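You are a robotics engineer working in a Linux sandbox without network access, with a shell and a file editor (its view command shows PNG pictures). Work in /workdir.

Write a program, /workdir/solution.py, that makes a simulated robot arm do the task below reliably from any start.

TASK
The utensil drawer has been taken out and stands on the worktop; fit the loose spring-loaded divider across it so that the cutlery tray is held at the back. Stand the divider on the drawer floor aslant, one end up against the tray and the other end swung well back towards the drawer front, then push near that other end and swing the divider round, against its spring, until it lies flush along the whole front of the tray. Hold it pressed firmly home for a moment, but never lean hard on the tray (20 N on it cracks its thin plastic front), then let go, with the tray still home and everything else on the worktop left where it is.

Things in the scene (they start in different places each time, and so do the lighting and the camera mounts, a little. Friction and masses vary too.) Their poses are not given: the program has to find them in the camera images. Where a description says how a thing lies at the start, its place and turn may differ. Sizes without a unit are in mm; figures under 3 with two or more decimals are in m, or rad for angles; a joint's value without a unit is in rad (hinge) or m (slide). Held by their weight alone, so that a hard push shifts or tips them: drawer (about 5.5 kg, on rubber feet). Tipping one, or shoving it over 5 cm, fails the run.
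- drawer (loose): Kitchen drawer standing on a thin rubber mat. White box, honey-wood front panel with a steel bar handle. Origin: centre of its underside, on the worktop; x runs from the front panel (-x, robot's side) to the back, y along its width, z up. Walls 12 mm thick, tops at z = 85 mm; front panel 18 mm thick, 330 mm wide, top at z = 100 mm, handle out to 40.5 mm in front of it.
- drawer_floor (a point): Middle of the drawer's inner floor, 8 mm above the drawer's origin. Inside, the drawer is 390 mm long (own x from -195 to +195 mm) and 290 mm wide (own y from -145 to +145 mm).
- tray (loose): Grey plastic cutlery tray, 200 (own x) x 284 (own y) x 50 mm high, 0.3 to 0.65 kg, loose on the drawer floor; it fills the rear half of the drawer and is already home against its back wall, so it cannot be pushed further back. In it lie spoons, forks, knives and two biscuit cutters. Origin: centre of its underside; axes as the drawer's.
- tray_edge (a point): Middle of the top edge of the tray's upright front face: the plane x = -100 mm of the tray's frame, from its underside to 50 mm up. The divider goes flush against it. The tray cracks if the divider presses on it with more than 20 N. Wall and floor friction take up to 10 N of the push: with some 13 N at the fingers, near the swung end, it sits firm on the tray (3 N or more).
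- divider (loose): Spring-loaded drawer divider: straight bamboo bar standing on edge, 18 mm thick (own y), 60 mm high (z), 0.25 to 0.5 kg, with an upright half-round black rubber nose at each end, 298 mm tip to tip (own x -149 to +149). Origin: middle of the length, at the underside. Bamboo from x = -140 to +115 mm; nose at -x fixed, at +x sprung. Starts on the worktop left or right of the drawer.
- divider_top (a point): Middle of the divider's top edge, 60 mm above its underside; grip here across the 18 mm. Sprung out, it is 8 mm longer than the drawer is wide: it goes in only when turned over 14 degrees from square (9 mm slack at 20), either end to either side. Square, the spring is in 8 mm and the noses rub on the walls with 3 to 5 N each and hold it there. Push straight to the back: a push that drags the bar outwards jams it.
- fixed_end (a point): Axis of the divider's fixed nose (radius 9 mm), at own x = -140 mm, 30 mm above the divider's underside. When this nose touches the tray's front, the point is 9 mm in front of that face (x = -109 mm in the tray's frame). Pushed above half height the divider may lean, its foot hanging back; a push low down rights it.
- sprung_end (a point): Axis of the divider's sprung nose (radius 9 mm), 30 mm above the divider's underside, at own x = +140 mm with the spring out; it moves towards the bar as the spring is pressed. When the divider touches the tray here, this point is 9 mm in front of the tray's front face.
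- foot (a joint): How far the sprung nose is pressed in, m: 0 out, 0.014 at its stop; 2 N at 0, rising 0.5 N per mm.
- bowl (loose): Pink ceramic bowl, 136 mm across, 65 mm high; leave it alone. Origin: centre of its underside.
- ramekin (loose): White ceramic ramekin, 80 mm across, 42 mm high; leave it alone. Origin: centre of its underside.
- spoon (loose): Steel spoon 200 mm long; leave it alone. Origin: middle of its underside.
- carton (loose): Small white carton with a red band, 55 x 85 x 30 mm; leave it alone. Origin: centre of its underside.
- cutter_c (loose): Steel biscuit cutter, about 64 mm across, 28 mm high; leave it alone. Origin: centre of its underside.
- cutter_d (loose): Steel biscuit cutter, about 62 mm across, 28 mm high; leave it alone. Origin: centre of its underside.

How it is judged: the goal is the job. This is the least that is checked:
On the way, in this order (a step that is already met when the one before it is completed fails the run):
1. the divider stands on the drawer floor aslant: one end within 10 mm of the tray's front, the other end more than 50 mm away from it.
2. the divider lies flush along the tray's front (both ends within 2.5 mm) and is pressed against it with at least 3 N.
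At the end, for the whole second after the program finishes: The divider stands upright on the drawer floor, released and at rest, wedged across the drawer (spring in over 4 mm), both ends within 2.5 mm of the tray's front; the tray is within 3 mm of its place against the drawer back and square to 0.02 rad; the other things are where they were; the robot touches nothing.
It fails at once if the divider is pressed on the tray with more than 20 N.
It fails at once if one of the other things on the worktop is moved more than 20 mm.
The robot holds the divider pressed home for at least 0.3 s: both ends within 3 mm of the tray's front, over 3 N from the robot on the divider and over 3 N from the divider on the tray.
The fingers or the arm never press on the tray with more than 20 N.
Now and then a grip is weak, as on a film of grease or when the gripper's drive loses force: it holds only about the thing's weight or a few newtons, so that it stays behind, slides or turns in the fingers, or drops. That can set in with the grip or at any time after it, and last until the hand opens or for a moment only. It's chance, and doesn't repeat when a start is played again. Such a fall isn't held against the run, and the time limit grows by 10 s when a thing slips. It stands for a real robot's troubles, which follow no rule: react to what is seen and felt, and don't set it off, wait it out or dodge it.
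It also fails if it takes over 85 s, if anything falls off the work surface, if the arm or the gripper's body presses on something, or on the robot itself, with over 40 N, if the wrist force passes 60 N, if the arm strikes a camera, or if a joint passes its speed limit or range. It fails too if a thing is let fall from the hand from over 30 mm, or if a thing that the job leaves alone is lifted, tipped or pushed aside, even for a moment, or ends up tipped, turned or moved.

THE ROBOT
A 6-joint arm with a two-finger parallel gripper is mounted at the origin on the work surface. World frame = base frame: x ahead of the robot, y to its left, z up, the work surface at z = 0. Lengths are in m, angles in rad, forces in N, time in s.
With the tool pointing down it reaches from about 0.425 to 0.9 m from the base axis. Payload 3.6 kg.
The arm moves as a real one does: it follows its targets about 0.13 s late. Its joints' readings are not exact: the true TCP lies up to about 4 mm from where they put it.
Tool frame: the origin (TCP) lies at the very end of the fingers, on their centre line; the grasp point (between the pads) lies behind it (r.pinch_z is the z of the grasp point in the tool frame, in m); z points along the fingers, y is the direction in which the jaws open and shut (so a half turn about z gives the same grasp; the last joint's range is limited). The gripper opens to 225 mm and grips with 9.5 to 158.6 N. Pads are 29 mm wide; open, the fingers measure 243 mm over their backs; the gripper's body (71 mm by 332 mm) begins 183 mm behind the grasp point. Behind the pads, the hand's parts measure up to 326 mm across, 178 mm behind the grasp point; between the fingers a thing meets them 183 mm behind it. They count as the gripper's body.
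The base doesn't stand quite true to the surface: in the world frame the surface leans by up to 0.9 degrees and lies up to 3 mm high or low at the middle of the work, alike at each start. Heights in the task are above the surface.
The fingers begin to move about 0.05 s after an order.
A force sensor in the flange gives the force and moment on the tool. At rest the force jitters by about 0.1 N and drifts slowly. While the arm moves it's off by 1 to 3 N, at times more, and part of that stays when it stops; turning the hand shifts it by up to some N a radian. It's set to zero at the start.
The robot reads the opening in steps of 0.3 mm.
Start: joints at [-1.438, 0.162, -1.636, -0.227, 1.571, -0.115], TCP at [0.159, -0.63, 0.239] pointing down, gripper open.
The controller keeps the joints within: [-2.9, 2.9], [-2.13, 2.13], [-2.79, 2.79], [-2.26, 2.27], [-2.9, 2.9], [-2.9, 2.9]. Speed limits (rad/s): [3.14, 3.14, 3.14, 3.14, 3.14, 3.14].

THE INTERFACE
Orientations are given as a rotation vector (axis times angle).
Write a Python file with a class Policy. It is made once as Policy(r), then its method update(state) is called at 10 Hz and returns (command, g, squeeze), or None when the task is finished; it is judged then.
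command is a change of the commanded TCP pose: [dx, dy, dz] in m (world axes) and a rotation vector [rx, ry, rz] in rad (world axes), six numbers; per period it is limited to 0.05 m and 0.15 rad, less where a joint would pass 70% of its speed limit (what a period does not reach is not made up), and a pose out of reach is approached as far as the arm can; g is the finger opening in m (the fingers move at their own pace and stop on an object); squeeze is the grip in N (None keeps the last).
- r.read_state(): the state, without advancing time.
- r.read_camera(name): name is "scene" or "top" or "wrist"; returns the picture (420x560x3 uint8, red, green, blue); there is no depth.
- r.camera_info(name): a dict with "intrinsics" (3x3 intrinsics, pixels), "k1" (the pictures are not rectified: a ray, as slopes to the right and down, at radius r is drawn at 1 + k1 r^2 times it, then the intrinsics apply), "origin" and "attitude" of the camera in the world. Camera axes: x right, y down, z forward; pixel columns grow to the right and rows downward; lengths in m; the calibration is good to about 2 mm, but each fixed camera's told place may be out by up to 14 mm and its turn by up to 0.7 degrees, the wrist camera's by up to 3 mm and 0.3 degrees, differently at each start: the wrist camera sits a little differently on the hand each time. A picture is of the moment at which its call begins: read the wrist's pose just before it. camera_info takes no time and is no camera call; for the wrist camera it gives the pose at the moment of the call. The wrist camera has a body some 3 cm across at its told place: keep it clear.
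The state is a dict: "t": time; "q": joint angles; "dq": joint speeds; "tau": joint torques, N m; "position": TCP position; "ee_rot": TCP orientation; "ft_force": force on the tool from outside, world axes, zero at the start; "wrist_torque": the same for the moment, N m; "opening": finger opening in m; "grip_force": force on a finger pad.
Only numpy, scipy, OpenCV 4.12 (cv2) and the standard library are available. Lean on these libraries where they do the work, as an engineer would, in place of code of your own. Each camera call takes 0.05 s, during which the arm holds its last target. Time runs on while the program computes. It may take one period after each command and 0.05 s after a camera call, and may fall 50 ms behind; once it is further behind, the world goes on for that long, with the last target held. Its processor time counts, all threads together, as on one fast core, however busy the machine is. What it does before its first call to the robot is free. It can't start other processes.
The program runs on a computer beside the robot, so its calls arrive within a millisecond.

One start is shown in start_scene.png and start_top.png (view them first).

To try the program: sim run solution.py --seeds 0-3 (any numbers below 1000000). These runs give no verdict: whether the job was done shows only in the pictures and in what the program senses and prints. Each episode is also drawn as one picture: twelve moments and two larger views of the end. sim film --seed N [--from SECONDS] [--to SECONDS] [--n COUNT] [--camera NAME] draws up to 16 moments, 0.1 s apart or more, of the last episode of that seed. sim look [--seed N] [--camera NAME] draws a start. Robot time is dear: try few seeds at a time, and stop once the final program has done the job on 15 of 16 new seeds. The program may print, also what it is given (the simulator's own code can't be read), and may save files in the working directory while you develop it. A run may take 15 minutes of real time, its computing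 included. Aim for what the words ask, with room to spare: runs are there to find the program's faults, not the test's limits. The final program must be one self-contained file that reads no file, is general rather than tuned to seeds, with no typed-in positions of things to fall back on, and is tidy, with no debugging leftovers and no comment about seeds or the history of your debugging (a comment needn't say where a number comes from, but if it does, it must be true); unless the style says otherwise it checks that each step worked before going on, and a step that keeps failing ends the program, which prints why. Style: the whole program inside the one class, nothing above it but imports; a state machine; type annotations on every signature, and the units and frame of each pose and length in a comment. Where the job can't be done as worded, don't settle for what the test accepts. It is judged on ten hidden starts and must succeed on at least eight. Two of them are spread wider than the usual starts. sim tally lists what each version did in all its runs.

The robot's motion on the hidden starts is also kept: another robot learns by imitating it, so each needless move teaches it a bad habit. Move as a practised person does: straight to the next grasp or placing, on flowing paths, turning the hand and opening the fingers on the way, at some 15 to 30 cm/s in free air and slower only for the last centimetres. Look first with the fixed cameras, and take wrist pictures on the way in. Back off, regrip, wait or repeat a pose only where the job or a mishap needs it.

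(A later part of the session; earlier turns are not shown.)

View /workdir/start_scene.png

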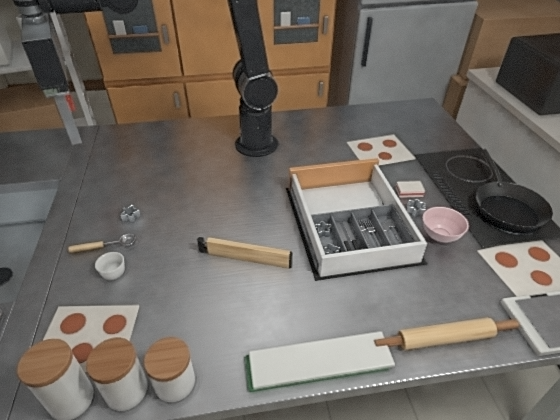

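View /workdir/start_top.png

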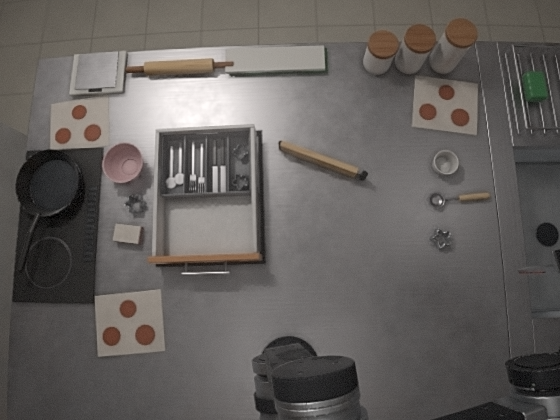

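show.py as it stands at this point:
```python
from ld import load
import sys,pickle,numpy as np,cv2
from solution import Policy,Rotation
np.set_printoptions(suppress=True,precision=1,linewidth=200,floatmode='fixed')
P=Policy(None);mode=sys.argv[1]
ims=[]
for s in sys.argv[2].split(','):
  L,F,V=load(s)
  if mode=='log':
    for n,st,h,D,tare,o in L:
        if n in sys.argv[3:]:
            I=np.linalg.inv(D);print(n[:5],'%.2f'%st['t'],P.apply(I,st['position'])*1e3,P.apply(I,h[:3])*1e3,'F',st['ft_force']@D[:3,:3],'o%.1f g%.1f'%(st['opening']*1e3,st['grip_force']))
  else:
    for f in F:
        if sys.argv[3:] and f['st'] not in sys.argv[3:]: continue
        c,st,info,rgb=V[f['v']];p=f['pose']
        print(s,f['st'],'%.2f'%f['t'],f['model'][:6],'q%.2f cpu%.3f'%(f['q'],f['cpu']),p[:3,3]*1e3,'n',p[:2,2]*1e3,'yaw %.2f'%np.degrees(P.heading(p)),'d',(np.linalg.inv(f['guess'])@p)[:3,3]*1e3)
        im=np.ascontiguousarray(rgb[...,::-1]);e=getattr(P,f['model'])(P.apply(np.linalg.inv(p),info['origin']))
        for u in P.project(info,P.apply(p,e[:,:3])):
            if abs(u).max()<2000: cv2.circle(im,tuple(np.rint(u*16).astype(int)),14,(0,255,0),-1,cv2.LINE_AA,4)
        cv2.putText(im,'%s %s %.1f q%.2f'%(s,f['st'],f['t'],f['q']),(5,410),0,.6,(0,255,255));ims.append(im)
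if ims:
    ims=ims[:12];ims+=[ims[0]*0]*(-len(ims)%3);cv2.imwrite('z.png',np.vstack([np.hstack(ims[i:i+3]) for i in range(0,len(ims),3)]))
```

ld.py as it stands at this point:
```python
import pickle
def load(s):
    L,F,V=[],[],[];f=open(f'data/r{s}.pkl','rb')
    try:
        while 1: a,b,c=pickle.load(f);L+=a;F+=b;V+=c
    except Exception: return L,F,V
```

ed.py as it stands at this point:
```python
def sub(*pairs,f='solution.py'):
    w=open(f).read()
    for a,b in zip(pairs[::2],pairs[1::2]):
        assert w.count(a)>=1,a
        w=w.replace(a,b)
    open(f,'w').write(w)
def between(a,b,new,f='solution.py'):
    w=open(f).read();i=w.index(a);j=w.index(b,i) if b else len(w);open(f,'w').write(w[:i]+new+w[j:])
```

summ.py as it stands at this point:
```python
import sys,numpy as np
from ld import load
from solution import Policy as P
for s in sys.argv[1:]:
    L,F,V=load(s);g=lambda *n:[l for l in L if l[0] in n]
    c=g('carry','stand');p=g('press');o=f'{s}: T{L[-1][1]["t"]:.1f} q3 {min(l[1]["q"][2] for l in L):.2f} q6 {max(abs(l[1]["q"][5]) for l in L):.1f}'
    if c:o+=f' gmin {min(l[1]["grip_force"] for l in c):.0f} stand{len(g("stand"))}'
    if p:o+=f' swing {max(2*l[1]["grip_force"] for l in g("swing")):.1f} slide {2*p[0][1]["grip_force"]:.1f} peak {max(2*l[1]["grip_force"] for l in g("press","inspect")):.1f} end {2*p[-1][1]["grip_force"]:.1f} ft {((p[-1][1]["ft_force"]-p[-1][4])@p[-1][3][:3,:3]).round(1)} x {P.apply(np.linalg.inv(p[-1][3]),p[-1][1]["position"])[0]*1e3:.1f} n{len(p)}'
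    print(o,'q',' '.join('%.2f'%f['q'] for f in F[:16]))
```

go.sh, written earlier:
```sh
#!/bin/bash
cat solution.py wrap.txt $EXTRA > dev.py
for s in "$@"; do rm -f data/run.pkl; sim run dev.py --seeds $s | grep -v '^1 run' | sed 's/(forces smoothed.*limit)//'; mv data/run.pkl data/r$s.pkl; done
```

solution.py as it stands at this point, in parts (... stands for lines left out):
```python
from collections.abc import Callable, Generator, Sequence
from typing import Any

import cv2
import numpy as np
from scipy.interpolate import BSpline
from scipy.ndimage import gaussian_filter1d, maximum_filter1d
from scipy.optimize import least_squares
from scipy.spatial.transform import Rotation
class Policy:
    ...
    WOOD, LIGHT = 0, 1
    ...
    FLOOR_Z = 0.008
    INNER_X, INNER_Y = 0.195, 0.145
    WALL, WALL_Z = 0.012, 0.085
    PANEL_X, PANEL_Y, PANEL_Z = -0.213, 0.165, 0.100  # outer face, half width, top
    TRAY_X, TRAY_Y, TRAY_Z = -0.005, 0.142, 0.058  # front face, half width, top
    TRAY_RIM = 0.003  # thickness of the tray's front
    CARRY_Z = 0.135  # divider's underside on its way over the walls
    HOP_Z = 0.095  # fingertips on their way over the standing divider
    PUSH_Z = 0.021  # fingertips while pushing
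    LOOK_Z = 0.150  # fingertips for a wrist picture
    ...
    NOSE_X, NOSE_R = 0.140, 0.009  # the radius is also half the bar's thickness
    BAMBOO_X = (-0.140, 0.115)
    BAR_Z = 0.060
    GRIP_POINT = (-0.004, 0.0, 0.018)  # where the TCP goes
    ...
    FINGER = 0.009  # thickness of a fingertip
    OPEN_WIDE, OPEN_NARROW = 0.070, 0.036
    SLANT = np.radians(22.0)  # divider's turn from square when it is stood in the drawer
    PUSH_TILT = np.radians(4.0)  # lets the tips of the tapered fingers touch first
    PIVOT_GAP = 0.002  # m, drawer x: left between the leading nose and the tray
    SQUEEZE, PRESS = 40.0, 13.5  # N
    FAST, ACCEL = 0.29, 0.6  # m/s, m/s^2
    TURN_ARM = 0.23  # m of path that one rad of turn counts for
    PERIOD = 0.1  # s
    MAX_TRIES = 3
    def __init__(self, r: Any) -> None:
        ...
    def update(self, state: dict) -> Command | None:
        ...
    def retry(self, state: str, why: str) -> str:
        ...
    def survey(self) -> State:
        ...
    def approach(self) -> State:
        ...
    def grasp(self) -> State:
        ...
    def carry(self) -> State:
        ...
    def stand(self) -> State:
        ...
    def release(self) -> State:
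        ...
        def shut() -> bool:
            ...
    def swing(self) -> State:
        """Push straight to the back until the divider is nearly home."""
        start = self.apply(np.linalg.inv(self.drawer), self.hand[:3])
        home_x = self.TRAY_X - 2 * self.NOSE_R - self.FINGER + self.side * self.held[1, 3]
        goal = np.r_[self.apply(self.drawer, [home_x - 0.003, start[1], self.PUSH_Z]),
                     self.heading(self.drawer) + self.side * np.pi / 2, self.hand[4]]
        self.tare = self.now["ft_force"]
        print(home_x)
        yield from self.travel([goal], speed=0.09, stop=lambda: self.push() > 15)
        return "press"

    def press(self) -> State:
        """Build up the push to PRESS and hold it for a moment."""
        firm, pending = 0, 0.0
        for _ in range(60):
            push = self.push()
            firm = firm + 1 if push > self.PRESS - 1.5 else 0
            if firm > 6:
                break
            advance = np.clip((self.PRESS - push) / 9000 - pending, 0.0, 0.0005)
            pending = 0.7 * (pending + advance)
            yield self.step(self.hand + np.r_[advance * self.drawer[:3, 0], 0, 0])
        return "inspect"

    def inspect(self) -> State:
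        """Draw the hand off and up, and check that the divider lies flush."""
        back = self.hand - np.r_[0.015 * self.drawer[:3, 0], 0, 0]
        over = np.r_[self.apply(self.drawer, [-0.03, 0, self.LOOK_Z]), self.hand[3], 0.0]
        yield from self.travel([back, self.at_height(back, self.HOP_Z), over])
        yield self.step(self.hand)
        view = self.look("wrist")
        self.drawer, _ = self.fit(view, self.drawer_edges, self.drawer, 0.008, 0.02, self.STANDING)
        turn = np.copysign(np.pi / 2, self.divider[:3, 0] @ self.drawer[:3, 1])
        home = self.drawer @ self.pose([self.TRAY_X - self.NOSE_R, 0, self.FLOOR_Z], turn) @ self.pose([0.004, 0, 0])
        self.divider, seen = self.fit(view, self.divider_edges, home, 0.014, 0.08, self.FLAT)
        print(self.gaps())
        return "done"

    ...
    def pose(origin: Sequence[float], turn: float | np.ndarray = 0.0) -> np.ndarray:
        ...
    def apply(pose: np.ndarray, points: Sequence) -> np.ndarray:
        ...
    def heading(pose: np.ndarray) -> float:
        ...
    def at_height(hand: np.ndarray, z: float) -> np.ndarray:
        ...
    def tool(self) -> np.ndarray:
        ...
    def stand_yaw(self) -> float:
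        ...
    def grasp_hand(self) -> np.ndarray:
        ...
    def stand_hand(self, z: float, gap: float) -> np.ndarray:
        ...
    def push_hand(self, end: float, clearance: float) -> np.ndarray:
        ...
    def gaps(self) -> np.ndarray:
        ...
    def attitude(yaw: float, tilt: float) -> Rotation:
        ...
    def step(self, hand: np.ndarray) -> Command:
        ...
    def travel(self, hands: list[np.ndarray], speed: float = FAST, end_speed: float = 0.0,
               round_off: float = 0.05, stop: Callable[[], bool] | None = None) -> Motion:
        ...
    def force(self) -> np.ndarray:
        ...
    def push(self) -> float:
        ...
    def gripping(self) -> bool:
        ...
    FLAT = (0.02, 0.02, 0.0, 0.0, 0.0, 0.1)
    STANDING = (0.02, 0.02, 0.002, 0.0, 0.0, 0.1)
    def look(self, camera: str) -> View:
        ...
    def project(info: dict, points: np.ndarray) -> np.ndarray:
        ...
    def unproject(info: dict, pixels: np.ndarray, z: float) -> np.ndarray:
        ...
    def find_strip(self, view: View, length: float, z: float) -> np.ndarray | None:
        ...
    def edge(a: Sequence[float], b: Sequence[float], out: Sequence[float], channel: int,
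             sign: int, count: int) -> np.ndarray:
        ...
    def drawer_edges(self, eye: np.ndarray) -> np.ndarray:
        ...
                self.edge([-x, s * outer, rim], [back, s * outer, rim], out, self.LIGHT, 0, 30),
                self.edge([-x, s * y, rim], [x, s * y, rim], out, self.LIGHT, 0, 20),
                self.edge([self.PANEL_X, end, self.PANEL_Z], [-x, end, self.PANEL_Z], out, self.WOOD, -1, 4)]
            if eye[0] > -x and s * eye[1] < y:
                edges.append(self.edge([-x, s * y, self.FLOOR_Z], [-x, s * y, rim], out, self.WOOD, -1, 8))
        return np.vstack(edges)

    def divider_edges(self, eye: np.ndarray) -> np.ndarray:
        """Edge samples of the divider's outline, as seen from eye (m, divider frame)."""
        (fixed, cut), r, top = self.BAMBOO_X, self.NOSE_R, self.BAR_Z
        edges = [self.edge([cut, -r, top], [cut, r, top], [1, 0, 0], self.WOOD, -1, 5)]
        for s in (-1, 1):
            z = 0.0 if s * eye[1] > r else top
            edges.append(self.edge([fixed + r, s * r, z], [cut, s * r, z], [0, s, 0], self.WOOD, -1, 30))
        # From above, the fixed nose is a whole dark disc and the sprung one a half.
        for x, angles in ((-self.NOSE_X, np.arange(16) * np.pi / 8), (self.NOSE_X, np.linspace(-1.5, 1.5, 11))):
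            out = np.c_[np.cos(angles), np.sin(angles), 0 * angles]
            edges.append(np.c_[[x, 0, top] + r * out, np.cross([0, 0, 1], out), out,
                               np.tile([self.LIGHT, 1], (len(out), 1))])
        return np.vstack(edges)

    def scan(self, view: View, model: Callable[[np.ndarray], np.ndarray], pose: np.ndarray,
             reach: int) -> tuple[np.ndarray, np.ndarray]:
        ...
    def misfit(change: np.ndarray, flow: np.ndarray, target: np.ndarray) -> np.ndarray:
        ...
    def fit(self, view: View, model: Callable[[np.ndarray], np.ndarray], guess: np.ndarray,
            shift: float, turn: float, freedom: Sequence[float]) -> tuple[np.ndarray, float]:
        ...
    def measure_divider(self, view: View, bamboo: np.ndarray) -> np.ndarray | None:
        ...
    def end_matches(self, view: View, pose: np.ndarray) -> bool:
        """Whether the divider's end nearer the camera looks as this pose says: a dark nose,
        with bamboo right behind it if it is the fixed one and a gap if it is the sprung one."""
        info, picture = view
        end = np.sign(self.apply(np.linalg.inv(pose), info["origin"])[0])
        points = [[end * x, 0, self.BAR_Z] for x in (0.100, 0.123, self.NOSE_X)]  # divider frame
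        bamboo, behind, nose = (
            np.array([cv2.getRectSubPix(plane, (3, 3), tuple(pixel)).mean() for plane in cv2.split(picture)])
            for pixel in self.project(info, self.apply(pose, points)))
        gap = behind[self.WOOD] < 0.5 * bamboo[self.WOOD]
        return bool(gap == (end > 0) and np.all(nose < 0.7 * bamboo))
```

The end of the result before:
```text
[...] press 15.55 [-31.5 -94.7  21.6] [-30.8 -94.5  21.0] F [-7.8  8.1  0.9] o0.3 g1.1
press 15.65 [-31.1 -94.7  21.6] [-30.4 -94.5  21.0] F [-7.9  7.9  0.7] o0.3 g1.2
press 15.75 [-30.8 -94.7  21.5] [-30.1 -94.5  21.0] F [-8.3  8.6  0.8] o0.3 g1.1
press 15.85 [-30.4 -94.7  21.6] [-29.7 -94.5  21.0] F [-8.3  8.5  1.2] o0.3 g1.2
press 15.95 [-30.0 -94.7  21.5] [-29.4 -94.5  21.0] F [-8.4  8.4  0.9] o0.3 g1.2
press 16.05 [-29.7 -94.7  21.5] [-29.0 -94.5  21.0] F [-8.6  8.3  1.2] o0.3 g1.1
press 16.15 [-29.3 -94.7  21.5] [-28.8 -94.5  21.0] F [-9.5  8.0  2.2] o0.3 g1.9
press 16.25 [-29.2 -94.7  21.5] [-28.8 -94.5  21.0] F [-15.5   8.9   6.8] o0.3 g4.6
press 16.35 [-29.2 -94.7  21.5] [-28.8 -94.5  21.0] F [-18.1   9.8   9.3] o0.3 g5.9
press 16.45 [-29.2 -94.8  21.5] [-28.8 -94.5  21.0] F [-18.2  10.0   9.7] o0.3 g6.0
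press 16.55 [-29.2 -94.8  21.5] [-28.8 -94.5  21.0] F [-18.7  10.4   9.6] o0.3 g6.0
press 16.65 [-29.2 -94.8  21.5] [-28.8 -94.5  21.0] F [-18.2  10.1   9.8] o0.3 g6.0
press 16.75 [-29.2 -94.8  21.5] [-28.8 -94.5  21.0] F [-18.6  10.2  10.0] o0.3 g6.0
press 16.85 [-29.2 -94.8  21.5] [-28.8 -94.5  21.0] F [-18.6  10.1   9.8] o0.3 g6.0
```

```bash
cd /workdir; python3 show.py fit 1,2,3,4,13,14 carry release; python3 show.py log 13 stand swing press | awk 'NR>8&&NR<24||NR>36'; python3 show.py log 4 press | tail -14;  python3 show.py fit 1,2,3,4,13,14 inspect
cat > endv.py <<'E'
import sys,cv2,numpy as np
from ld import load
I=[]
for s in sys.argv[1:]:
    im=cv2.resize([v for v in load(s)[2] if v[0]=='wrist'][-1][3][10:350,250:315,::-1],None,fx=3,fy=3,interpolation=2);cv2.putText(im,s,(3,25),0,.8,(0,255,255),2);I.append(im)
cv2.imwrite('z2.png',np.hstack(I))
E
python3 endv.py 0 1 2 3 4 13 14
```

View /workdir/z2.png

```text
1 carry 8.55 drawer q0.93 cpu0.016 [ 484.9 -237.5   -0.8] n [0.0 0.0] yaw 7.21 d [-6.3 -7.4 -0.8]
1 release 10.80 divide q0.86 cpu0.008 [ 418.2 -247.5    4.9] n [-2.4  2.7] yaw 75.19 d [-0.2 -0.3 -0.0]
2 carry 7.35 drawer q0.87 cpu0.015 [515.7 196.2  -0.8] n [0.0 0.0] yaw -7.57 d [-2.7  4.0 -0.8]
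2 release 9.20 divide q0.88 cpu0.007 [448.4 205.2   8.3] n [-0.7  0.2] yaw -75.42 d [ 0.0 -0.0 -0.0]
3 carry 8.05 drawer q0.92 cpu0.012 [ 508.7 -194.5   -0.0] n [0.0 0.0] yaw 0.86 d [-1.3  1.6 -0.0]
3 release 10.30 divide q0.84 cpu0.008 [ 441.7 -196.6    5.2] n [-0.6  1.4] yaw -111.01 d [0.0 0.9 0.0]
4 carry 6.85 drawer q0.75 cpu0.016 [588.4 259.2  -0.2] n [0.0 0.0] yaw -7.44 d [-5.6 -1.1 -0.2]
4 release 8.60 divide q0.89 cpu0.008 [521.4 268.1   9.9] n [ 0.2 -0.8] yaw -75.42 d [0.1 0.5 0.0]
13 carry 8.35 drawer q0.89 cpu0.015 [ 482.9 -160.1   -0.6] n [0.0 0.0] yaw -4.77 d [ 4.5  3.3 -0.6]
13 release 10.60 divide q0.97 cpu0.007 [ 416.1 -155.0    4.4] n [-0.0  1.0] yaw 63.32 d [ 0.4 -1.0  0.0]
14 carry 8.75 drawer q0.90 cpu0.016 [511.4 -89.3  -0.4] n [0.0 0.0] yaw 5.54 d [-6.7  1.2 -0.4]
14 release 11.00 divide q0.83 cpu0.008 [446.2 -93.2   5.1] n [-1.4  0.9] yaw -106.40 d [-3.8  0.8  0.0]
stand 9.20 [-74.1  -6.1  62.2] [-71.5  -3.3  39.1] F [ 6.2 -2.1 -5.4] o17.7 g40.0
stand 9.30 [-72.7  -6.1  51.2] [-71.5  -3.3  33.7] F [ 6.5 -2.7 -5.0] o17.7 g40.0
stand 9.40 [-72.2  -6.1  42.6] [-71.5  -3.3  30.9] F [ 6.1 -2.0 -4.4] o17.7 g40.0
stand 9.50 [-72.1  -6.0  36.7] [-71.5  -3.3  29.9] F [ 6.4 -2.7 -4.3] o17.7 g40.0
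stand 9.60 [-71.8  -5.4  33.1] [-71.5  -3.3  28.9] F [ 6.8 -2.2 -3.6] o17.7 g40.0
stand 9.70 [-71.6  -4.8  31.3] [-71.5  -3.3  27.9] F [ 7.3 -2.5 -3.1] o17.7 g40.0
stand 9.80 [-71.5  -4.3  30.0] [-71.5  -3.3  26.9] F [ 6.8 -2.5 -2.5] o17.7 g40.0
stand 9.90 [-71.4  -4.0  28.9] [-71.5  -3.3  25.9] F [ 7.2 -2.0 -3.0] o17.7 g40.0
stand 10.00 [-71.4  -3.8  27.8] [-71.5  -3.3  24.9] F [ 6.7 -2.3 -3.0] o17.7 g40.0
stand 10.10 [-71.4  -3.7  26.7] [-71.5  -3.3  23.9] F [ 6.6 -2.2 -3.0] o17.7 g40.0
stand 10.20 [-71.4  -3.7  25.7] [-71.5  -3.3  22.9] F [ 6.4 -1.9 -3.9] o17.7 g40.0
stand 10.30 [-71.4  -3.7  24.7] [-71.5  -3.3  21.9] F [ 6.3 -1.8 -3.5] o17.7 g40.0
swing 12.25 [-134.7  -92.9   30.8] [-130.1  -93.6   21.0] F [ 6.0 -1.6  0.0] o0.3 g0.0
swing 12.35 [-134.3  -93.2   24.6] [-123.4  -93.6   21.0] F [ 5.2 -0.8 -1.0] o0.3 g0.0
swing 12.45 [-133.0  -92.4   20.9] [-116.7  -93.6   21.0] F [ 3.3 -1.3  0.0] o0.3 g0.0
swing 13.85 [-39.1 -93.9  21.6] [-33.4 -93.6  21.0] F [ 6.4 -3.0  0.8] o0.3 g0.9
press 13.95 [-35.5 -93.9  21.6] [-32.9 -93.6  21.0] F [ 5.0 -3.3  0.5] o0.3 g0.8
press 14.05 [-34.4 -94.0  21.3] [-32.9 -93.6  21.0] F [-18.0  -2.2  23.4] o0.3 g12.2
press 14.15 [-34.4 -94.1  21.1] [-32.9 -93.6  21.0] F [-20.2  -1.1  24.7] o0.3 g13.2
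press 14.25 [-34.3 -94.1  21.1] [-32.9 -93.6  21.0] F [-21.3  -0.4  26.6] o0.3 g13.9
press 14.35 [-34.3 -94.1  21.1] [-32.9 -93.6  21.0] F [-22.2  -0.2  27.3] o0.3 g14.2
press 14.45 [-34.3 -94.1  21.1] [-32.9 -93.6  21.0] F [-21.9  -0.1  27.4] o0.3 g14.2
press 14.55 [-34.3 -94.1  21.1] [-32.9 -93.6  21.0] F [-22.0  -0.1  27.2] o0.3 g14.2
press 12.85 [-32.2  92.8  21.5] [-31.8  93.0  21.0] F [-10.4   1.9   8.6] o0.3 g4.8
press 12.95 [-32.2  92.8  21.5] [-31.6  93.0  21.0] F [-10.3   1.9   8.1] o0.3 g4.8
press 13.05 [-32.2  92.8  21.5] [-31.5  93.0  21.0] F [-10.5   1.9   8.4] o0.3 g4.8
press 13.15 [-32.2  92.8  21.5] [-31.4  93.0  21.0] F [-10.6   1.7   7.9] o0.3 g5.0
press 13.25 [-32.2  92.8  21.5] [-31.3  93.0  21.0] F [-10.7   1.8   7.7] o0.3 g5.1
press 13.35 [-32.2  92.8  21.5] [-31.2  93.0  21.0] F [-11.0   1.3   7.4] o0.3 g5.2
press 13.45 [-32.2  92.8  21.5] [-31.1  93.0  21.0] F [-11.1   1.3   7.2] o0.3 g5.3
press 13.55 [-32.2  92.8  21.5] [-31.1  93.0  21.0] F [-12.1   0.6   7.9] o0.3 g5.5
press 13.65 [-32.1  92.9  21.4] [-31.1  93.0  21.0] F [-16.3  -1.1  14.9] o0.3 g7.9
press 13.75 [-32.1  92.9  21.4] [-31.1  93.0  21.0] F [-17.0  -1.7  15.4] o0.3 g8.2
press 13.85 [-32.1  92.9  21.4] [-31.1  93.0  21.0] F [-17.2  -1.5  15.5] o0.3 g8.2
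press 13.95 [-32.1  92.9  21.4] [-31.1  93.0  21.0] F [-17.3  -1.4  15.8] o0.3 g8.2
press 14.05 [-32.1  92.9  21.4] [-31.1  93.0  21.0] F [-17.1  -1.7  15.5] o0.3 g8.2
press 14.15 [-32.1  92.9  21.4] [-31.1  93.0  21.0] F [-17.2  -1.6  15.7] o0.3 g8.2
1 inspect 18.45 drawer q0.89 cpu0.011 [ 485.0 -237.9   -1.7] n [0.0 0.0] yaw 7.29 d [ 0.1 -0.4 -0.9]
1 inspect 18.45 divide q0.30 cpu0.008 [ 466.2 -236.5    6.3] n [0.0 0.0] yaw 95.66 d [-0.2  4.5  0.0]
2 inspect 16.65 drawer q0.87 cpu0.008 [516.1 196.3  -0.8] n [0.0 0.0] yaw -7.77 d [0.4 0.2 0.1]
2 inspect 16.65 divide q0.74 cpu0.004 [501.2 203.2   7.2] n [0.0 0.0] yaw -98.35 d [-8.8 -1.7  0.0]
3 inspect 18.35 drawer q0.77 cpu0.012 [ 507.8 -194.3    0.3] n [0.0 0.0] yaw 0.93 d [-0.9  0.2  0.4]
3 inspect 18.35 divide q0.68 cpu0.008 [ 493.3 -197.3    8.3] n [0.0 0.0] yaw -89.53 d [-1.2 -0.5  0.0]
4 inspect 15.75 drawer q0.63 cpu0.007 [587.9 259.1  -0.0] n [0.0 0.0] yaw -7.64 d [-0.5 -0.2  0.2]
4 inspect 15.75 divide q0.58 cpu0.008 [573.0 260.5   8.0] n [0.0 0.0] yaw -97.86 d [-3.4 -1.0  0.0]
13 inspect 16.15 drawer q0.90 cpu0.011 [ 482.5 -158.2   -0.8] n [0.0 0.0] yaw -4.63 d [-0.5  1.9 -0.2]
13 inspect 16.15 divide q0.65 cpu0.008 [ 465.6 -156.1    7.2] n [0.0 0.0] yaw 86.31 d [-3.3  3.0  0.0]
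14 inspect 18.65 drawer q0.74 cpu0.008 [510.9 -88.5  -1.3] n [0.0 0.0] yaw 5.65 d [-0.3  0.8 -0.8]
14 inspect 18.65 divide q0.43 cpu0.008 [496.0 -86.5   6.7] n [0.0 0.0] yaw -85.41 d [-7.5 -0.7  0.0]
```

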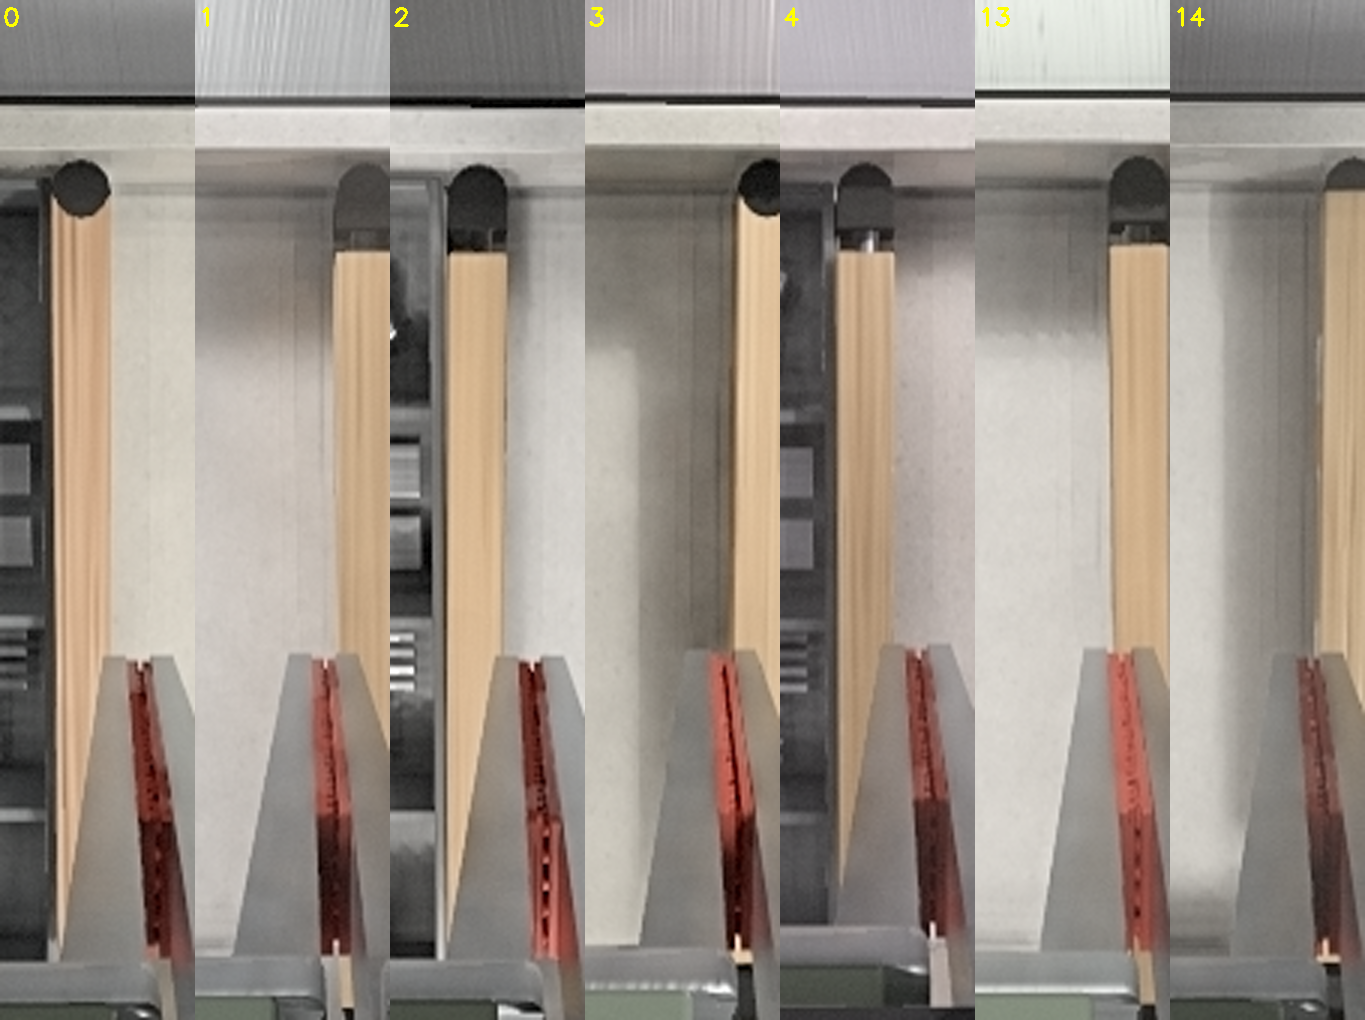

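```bash
cd /workdir; python3 - <<'E'
from ed import *
sub("self.FINGER + self.side * self.held","self.FINGER - self.side * self.held","home_x - 0.003","home_x - 0.0025",
"(0.100, 0.123, self.NOSE_X)","(0.100, 0.123, 0.1445)",
"        yield from self.travel([back, self.at_height(back, self.HOP_Z), over])\n",'''        def part() -> bool:
            if self.now["position"][2] > 0.07:
                self.opening = self.OPEN_WIDE
            return False
        yield from self.travel([back, self.at_height(back, self.HOP_Z), over], stop=part)
''',"[-0.03, 0, self.LOOK_Z]","[self.TRAY_X - 0.004 + 0.007 * self.side, 0, self.LOOK_Z]",
'''        # From above, the fixed nose is a whole dark disc and the sprung one a half.
        for x, angles in ((-self.NOSE_X, np.arange(16) * np.pi / 8), (self.NOSE_X, np.linspace(-1.5, 1.5, 11))):
            out = np.c_[''','''        angles = np.linspace(-1.4, 1.4, 11)
        for x in (-self.NOSE_X, self.NOSE_X - spring):
            out = np.sign(x) * np.c_[''',"def divider_edges(self, eye: np.ndarray)","def divider_edges(self, eye: np.ndarray, spring: float = 0.0)",
"self.fit(view, self.divider_edges, home","self.fit(view, partial(self.divider_edges, spring=0.008), home","from typing","from functools import partial\nfrom typing")
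between("        firm, pending = 0","        return \"inspect\"",'''        firm, pending = 0, 0.0
        for _ in range(60):
            push = self.push()
            if push < 7 and _ < 4:
                self.tare = self.now["ft_force"] + push * self.drawer[:3, 0]
            firm = firm + 1 if push > self.PRESS - 1.5 else 0
            if firm > 7:
                break
            advance = np.clip((self.PRESS - push) / 10000 - pending, 0.0, 0.0005)
            pending = 0.7 * (pending + advance)
            rise = np.clip((self.force()[2] - 2) / 40000, 0.0, 0.0003)
            yield self.step(self.hand + np.r_[self.drawer[:3, :3] @ [advance, 0, rise], 0, 0])
''')
sub("'drawer_edges')","'divider_edges')",f='wrap.txt')
E
./go.sh 2 13 14; python3 summ.py 2 13 14;  python3 show.py log 13,14 press;python3 endv.py 2 13 14
```

View /workdir/z2.png

```text
seed 2: ran (20.1 s)
  peaks : {'wrist_N': 19.28, 'joint_speed': 0.31}
  printed:
    -0.031257899444194964
    [0.00340198 0.00095087]
seed 2 drawn, picture: /workdir/pics/film_37_2.png
seed 13: ran (20.8 s)
  peaks : {'wrist_N': 20.25, 'joint_speed': 0.33}
  printed:
    -0.033558266298260475
    [0.00624056 0.00111101]
seed 13 drawn, picture: /workdir/pics/film_38_13.png
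seed 14: ran (22.1 s)
  peaks : {'wrist_N': 24.78, 'joint_speed': 0.31}
  printed:
    -0.03220048739118095
    [0.00052616 0.00059572]
seed 14 drawn, picture: /workdir/pics/film_39_14.png
2: T18.8 q3 -2.51 q6 2.1 gmin 40 stand16 swing 2.3 slide 2.1 peak 13.2 end 12.7 ft [-11.8   6.7   3.6] x -31.4 n47 q 0.43 0.81 0.95 0.66 0.87 0.88 0.88 1.00
13: T19.4 q3 -2.71 q6 2.2 gmin 40 stand17 swing 2.2 slide 1.7 peak 14.3 end 12.8 ft [-11.5  -5.4  -0.1] x -34.7 n43 q 0.64 1.00 0.89 0.73 0.90 0.88 0.96 1.00
14: T20.8 q3 -2.68 q6 2.2 gmin 40 stand20 swing 6.2 slide 5.8 peak 16.2 end 12.5 ft [-12.9  -4.7  -1. ] x -31.4 n50 q 0.55 0.86 1.00 0.77 0.90 0.88 0.80 0.99
press 13.65 [-38.1 -94.6  21.6] [-35.6 -94.3  21.0] F [ 5.4 -2.9  1.1] o0.3 g0.9
press 13.75 [-36.4 -94.6  21.6] [-35.1 -94.3  21.0] F [ 5.2 -2.4  1.4] o0.3 g0.9
press 13.85 [-35.6 -94.6  21.6] [-34.6 -94.3  21.0] F [ 5.5 -2.4  1.3] o0.3 g0.9
press 13.95 [-35.1 -94.6  21.5] [-34.2 -94.3  21.0] F [ 4.3 -2.9  1.0] o0.3 g0.9
press 14.05 [-34.8 -94.6  21.5] [-34.2 -94.3  21.1] F [-1.4 -3.1  6.9] o0.3 g3.9
press 14.15 [-34.6 -94.6  21.4] [-34.2 -94.3  21.3] F [-6.8 -2.6 12.1] o0.3 g6.6
press 14.25 [-34.6 -94.6  21.4] [-34.2 -94.3  21.6] F [-7.3 -2.6 13.3] o0.3 g6.9
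press 14.35 [-34.6 -94.6  21.4] [-34.2 -94.3  21.8] F [-6.9 -2.9 13.2] o0.3 g6.6
press 14.45 [-34.7 -94.6  21.3] [-34.1 -94.3  22.0] F [-4.2 -3.3 10.9] o0.3 g5.4
press 14.55 [-34.7 -94.5  21.2] [-33.7 -94.3  22.1] F [-0.9 -3.2  7.0] o0.3 g3.9
press 14.65 [-34.7 -94.5  21.2] [-33.6 -94.3  22.2] F [-1.0 -2.5  7.5] o0.3 g4.1
press 14.75 [-34.7 -94.4  21.2] [-33.6 -94.3  22.4] F [-5.4 -5.2  9.5] o0.3 g6.2
press 14.85 [-34.6 -94.4  21.2] [-33.6 -94.3  22.6] F [-7.0 -5.5 11.2] o0.3 g6.9
press 14.95 [-34.6 -94.4  21.2] [-33.6 -94.3  22.9] F [-7.6 -5.3 12.9] o0.3 g7.2
press 15.05 [-34.7 -94.4  21.1] [-33.5 -94.3  23.1] F [-4.8 -4.9 10.7] o0.3 g5.8
press 15.15 [-34.7 -94.3  21.0] [-33.1 -94.3  23.2] F [-1.6 -3.7  7.2] o0.3 g4.2
press 15.25 [-34.7 -94.2  21.0] [-33.1 -94.3  23.3] F [-3.2 -4.7  8.1] o0.3 g5.0
press 15.35 [-34.7 -94.2  21.0] [-33.1 -94.3  23.5] F [-6.2 -6.5  9.9] o0.3 g6.5
press 15.45 [-34.7 -94.2  21.0] [-33.1 -94.3  23.7] F [-7.1 -6.5 11.4] o0.3 g6.9
press 15.55 [-34.7 -94.2  21.0] [-33.1 -94.3  23.9] F [-7.5 -6.2 12.9] o0.3 g7.0
press 15.65 [-34.7 -94.0  20.8] [-32.8 -94.3  24.0] F [-2.4 -4.4  7.5] o0.3 g4.5
press 15.75 [-34.7 -93.9  20.7] [-32.6 -94.3  24.1] F [-1.2 -6.0  5.3] o0.3 g4.2
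press 15.85 [-34.7 -93.8  20.7] [-32.6 -94.3  24.2] F [-4.3 -7.1  6.8] o0.3 g5.7
press 15.95 [-34.7 -93.9  20.7] [-32.6 -94.3  24.3] F [-6.2 -7.3  8.0] o0.3 g6.5
press 16.05 [-34.7 -93.8  20.7] [-32.6 -94.3  24.5] F [-6.6 -7.2  9.2] o0.3 g6.7
press 16.15 [-34.7 -93.9  20.7] [-32.6 -94.3  24.6] F [-6.5 -7.1 10.2] o0.3 g6.8
press 16.25 [-34.7 -93.9  20.7] [-32.6 -94.3  24.8] F [-7.2 -7.4 11.1] o0.3 g6.9
press 16.35 [-34.7 -93.8  20.8] [-32.1 -94.3  24.8] F [-1.6 -9.3  1.8] o0.3 g4.3
press 16.45 [-34.8 -93.7  20.8] [-31.8 -94.3  24.8] F [-0.1 -7.2  0.5] o0.3 g3.5
press 16.55 [-34.7 -93.7  20.8] [-31.8 -94.3  24.8] F [-3.1 -8.8  0.7] o0.3 g5.0
press 16.65 [-34.7 -93.7  20.8] [-31.8 -94.3  24.8] F [-3.7 -8.7  1.0] o0.3 g5.6
press 16.75 [-34.7 -93.7  20.8] [-31.8 -94.3  24.8] F [-3.7 -8.9  0.8] o0.3 g5.7
press 16.85 [-34.7 -93.7  20.8] [-31.8 -94.3  24.8] F [-4.1 -8.8  1.0] o0.3 g5.7
press 16.95 [-34.7 -93.7  20.8] [-31.7 -94.3  24.8] F [-3.8 -8.7  0.9] o0.3 g5.8
press 17.05 [-34.7 -93.7  20.8] [-31.7 -94.3  24.8] F [-3.8 -8.5  1.0] o0.3 g5.9
press 17.15 [-34.7 -93.7  20.8] [-31.7 -94.3  24.8] F [-4.5 -8.6  0.6] o0.3 g6.0
press 17.25 [-34.7 -93.7  20.8] [-31.6 -94.3  24.8] F [-4.6 -8.5  1.0] o0.3 g6.1
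press 17.35 [-34.7 -93.7  20.9] [-31.6 -94.3  24.8] F [-4.3 -8.3  0.7] o0.3 g6.1
press 17.45 [-34.7 -93.7  20.8] [-31.6 -94.3  24.8] F [-5.1 -8.3  0.5] o0.3 g6.2
press 17.55 [-34.7 -93.7  20.8] [-31.6 -94.3  24.8] F [-5.1 -8.3  0.9] o0.3 g6.3
press 17.65 [-34.7 -93.7  20.9] [-31.5 -94.3  24.8] F [-5.2 -8.3  1.1] o0.3 g6.3
press 17.75 [-34.7 -93.7  20.9] [-31.5 -94.3  24.8] F [-5.2 -8.3  0.8] o0.3 g6.4
press 17.85 [-34.7 -93.7  20.9] [-31.5 -94.3  24.8] F [-5.5 -8.4  0.9] o0.3 g6.4
press 14.25 [-38.1 -84.1  21.4] [-34.2 -81.9  21.0] F [-4.6 -4.2 -0.4] o0.3 g2.9
press 14.35 [-36.4 -84.2  21.4] [-33.8 -81.9  21.0] F [-4.3 -4.6 -0.4] o0.3 g2.9
press 14.45 [-35.6 -84.2  21.4] [-33.5 -81.9  21.0] F [-4.6 -4.6 -0.3] o0.3 g2.9
press 14.55 [-35.1 -84.2  21.4] [-33.3 -81.9  21.0] F [-4.7 -4.2 -1.3] o0.3 g2.8
press 14.65 [-34.8 -84.2  21.4] [-33.1 -81.9  21.0] F [-4.8 -5.1 -0.5] o0.3 g2.9
press 14.75 [-34.5 -84.3  21.5] [-32.8 -81.9  21.0] F [-4.8 -5.4 -0.6] o0.3 g2.8
press 14.85 [-34.3 -84.2  21.4] [-32.6 -81.9  21.0] F [-4.5 -5.1 -0.7] o0.3 g2.8
press 14.95 [-34.0 -84.3  21.5] [-32.4 -81.9  21.0] F [-5.1 -5.0 -0.1] o0.3 g2.8
press 15.05 [-33.8 -84.2  21.5] [-32.1 -81.9  21.0] F [-5.0 -5.6 -0.1] o0.3 g2.8
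press 15.15 [-33.5 -84.2  21.5] [-31.9 -81.9  21.0] F [-4.4 -5.8 -0.2] o0.3 g2.8
press 15.25 [-33.3 -84.2  21.5] [-31.7 -81.9  21.0] F [-4.8 -5.6 -0.3] o0.3 g2.8
press 15.35 [-33.1 -84.2  21.5] [-31.4 -81.9  21.0] F [-5.0 -5.8 -0.4] o0.3 g2.8
press 15.45 [-32.8 -84.2  21.5] [-31.2 -81.9  21.0] F [-5.0 -5.3 -0.1] o0.3 g2.8
press 15.55 [-32.6 -84.2  21.5] [-31.0 -81.9  21.0] F [-4.7 -5.9 -0.1] o0.3 g2.8
press 15.65 [-32.3 -84.2  21.5] [-30.7 -81.9  21.0] F [-5.0 -5.3 -0.0] o0.3 g2.8
press 15.75 [-32.1 -84.2  21.5] [-30.5 -81.9  21.0] F [-5.3 -5.8 -0.2] o0.3 g2.9
press 15.85 [-31.9 -84.2  21.5] [-30.3 -81.9  21.0] F [-5.4 -5.2  0.1] o0.3 g2.9
press 15.95 [-31.6 -84.2  21.5] [-30.0 -81.9  21.0] F [-5.6 -5.1 -0.1] o0.3 g2.9
press 16.05 [-31.5 -84.3  21.5] [-30.0 -81.9  21.1] F [-9.2 -5.3  3.5] o0.3 g4.5
press 16.15 [-31.4 -84.3  21.4] [-30.0 -81.9  21.2] F [-10.9  -4.8   5.2] o0.3 g5.7
press 16.25 [-31.4 -84.3  21.4] [-30.0 -81.9  21.3] F [-11.3  -4.9   6.1] o0.3 g5.9
press 16.35 [-31.4 -84.3  21.4] [-30.0 -81.9  21.5] F [-11.3  -5.1   6.9] o0.3 g6.0
press 16.45 [-31.4 -84.3  21.4] [-30.0 -81.9  21.7] F [-11.8  -5.0   8.1] o0.3 g6.2
press 16.55 [-31.4 -84.3  21.4] [-30.0 -81.9  21.9] F [-12.2  -4.4   9.7] o0.3 g6.4
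press 16.65 [-31.4 -84.3  21.4] [-30.0 -81.9  22.2] F [-12.8  -4.4  11.5] o0.3 g6.6
press 16.75 [-31.4 -84.3  21.4] [-30.0 -81.9  22.5] F [-13.4  -3.8  14.0] o0.3 g6.9
press 16.85 [-31.5 -83.9  21.1] [-29.5 -81.9  22.6] F [-6.2 -3.2  5.3] o0.3 g3.4
press 16.95 [-31.5 -83.5  21.0] [-29.4 -81.9  22.7] F [-7.5 -5.3  5.4] o0.3 g4.2
press 17.05 [-31.4 -83.5  21.0] [-29.4 -81.9  22.9] F [-11.4  -6.4   7.4] o0.3 g6.3
press 17.15 [-31.4 -83.5  21.0] [-29.4 -81.9  23.1] F [-13.1  -6.4   9.4] o0.3 g7.1
press 17.25 [-31.4 -83.5  21.0] [-29.4 -81.9  23.3] F [-14.0  -6.0  11.3] o0.3 g7.4
press 17.35 [-31.4 -83.5  21.0] [-29.4 -81.9  23.6] F [-14.5  -5.5  13.5] o0.3 g7.7
press 17.45 [-31.4 -83.6  21.0] [-29.4 -81.9  23.9] F [-14.9  -5.6  16.3] o0.3 g8.1
press 17.55 [-31.4 -83.4  20.9] [-29.4 -81.9  24.2] F [-12.1  -3.0  13.1] o0.3 g6.6
press 17.65 [-31.5 -82.6  20.5] [-28.9 -81.9  24.3] F [-3.9 -2.2  2.6] o0.3 g2.4
press 17.75 [-31.5 -82.3  20.4] [-28.6 -81.9  24.3] F [-5.8 -2.4  3.5] o0.3 g3.1
press 17.85 [-31.4 -82.3  20.4] [-28.6 -81.9  24.5] F [-10.1  -3.9   5.3] o0.3 g5.2
press 17.95 [-31.4 -82.3  20.4] [-28.6 -81.9  24.6] F [-13.0  -4.5   6.7] o0.3 g6.5
press 18.05 [-31.4 -82.3  20.4] [-28.6 -81.9  24.8] F [-13.4  -4.3   8.4] o0.3 g6.9
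press 18.15 [-31.5 -82.3  20.4] [-28.4 -81.9  24.8] F [-9.3 -6.3  0.6] o0.3 g4.9
press 18.25 [-31.5 -82.2  20.5] [-28.0 -81.9  24.8] F [-7.0 -7.0 -3.0] o0.3 g3.8
press 18.35 [-31.5 -82.2  20.5] [-28.0 -81.9  24.8] F [-8.3 -6.8 -2.4] o0.3 g4.4
press 18.45 [-31.5 -82.3  20.5] [-28.0 -81.9  24.8] F [-9.3 -5.9 -2.0] o0.3 g5.0
press 18.55 [-31.4 -82.2  20.5] [-28.0 -81.9  24.8] F [-11.5  -8.8  -2.2] o0.3 g6.1
press 18.65 [-31.4 -82.2  20.5] [-28.0 -81.9  24.8] F [-11.7  -8.9  -2.2] o0.3 g6.2
press 18.75 [-31.4 -82.2  20.5] [-28.0 -81.9  24.8] F [-11.7  -8.8  -2.2] o0.3 g6.2
press 18.85 [-31.4 -82.2  20.5] [-27.9 -81.9  24.8] F [-12.1  -8.8  -2.2] o0.3 g6.2
press 18.95 [-31.4 -82.2  20.5] [-27.9 -81.9  24.8] F [-11.7  -8.8  -1.8] o0.3 g6.2
press 19.05 [-31.4 -82.2  20.5] [-27.9 -81.9  24.8] F [-11.8  -8.7  -2.3] o0.3 g6.2
press 19.15 [-31.4 -82.2  20.5] [-27.8 -81.9  24.8] F [-12.0  -8.9  -2.3] o0.3 g6.2
```

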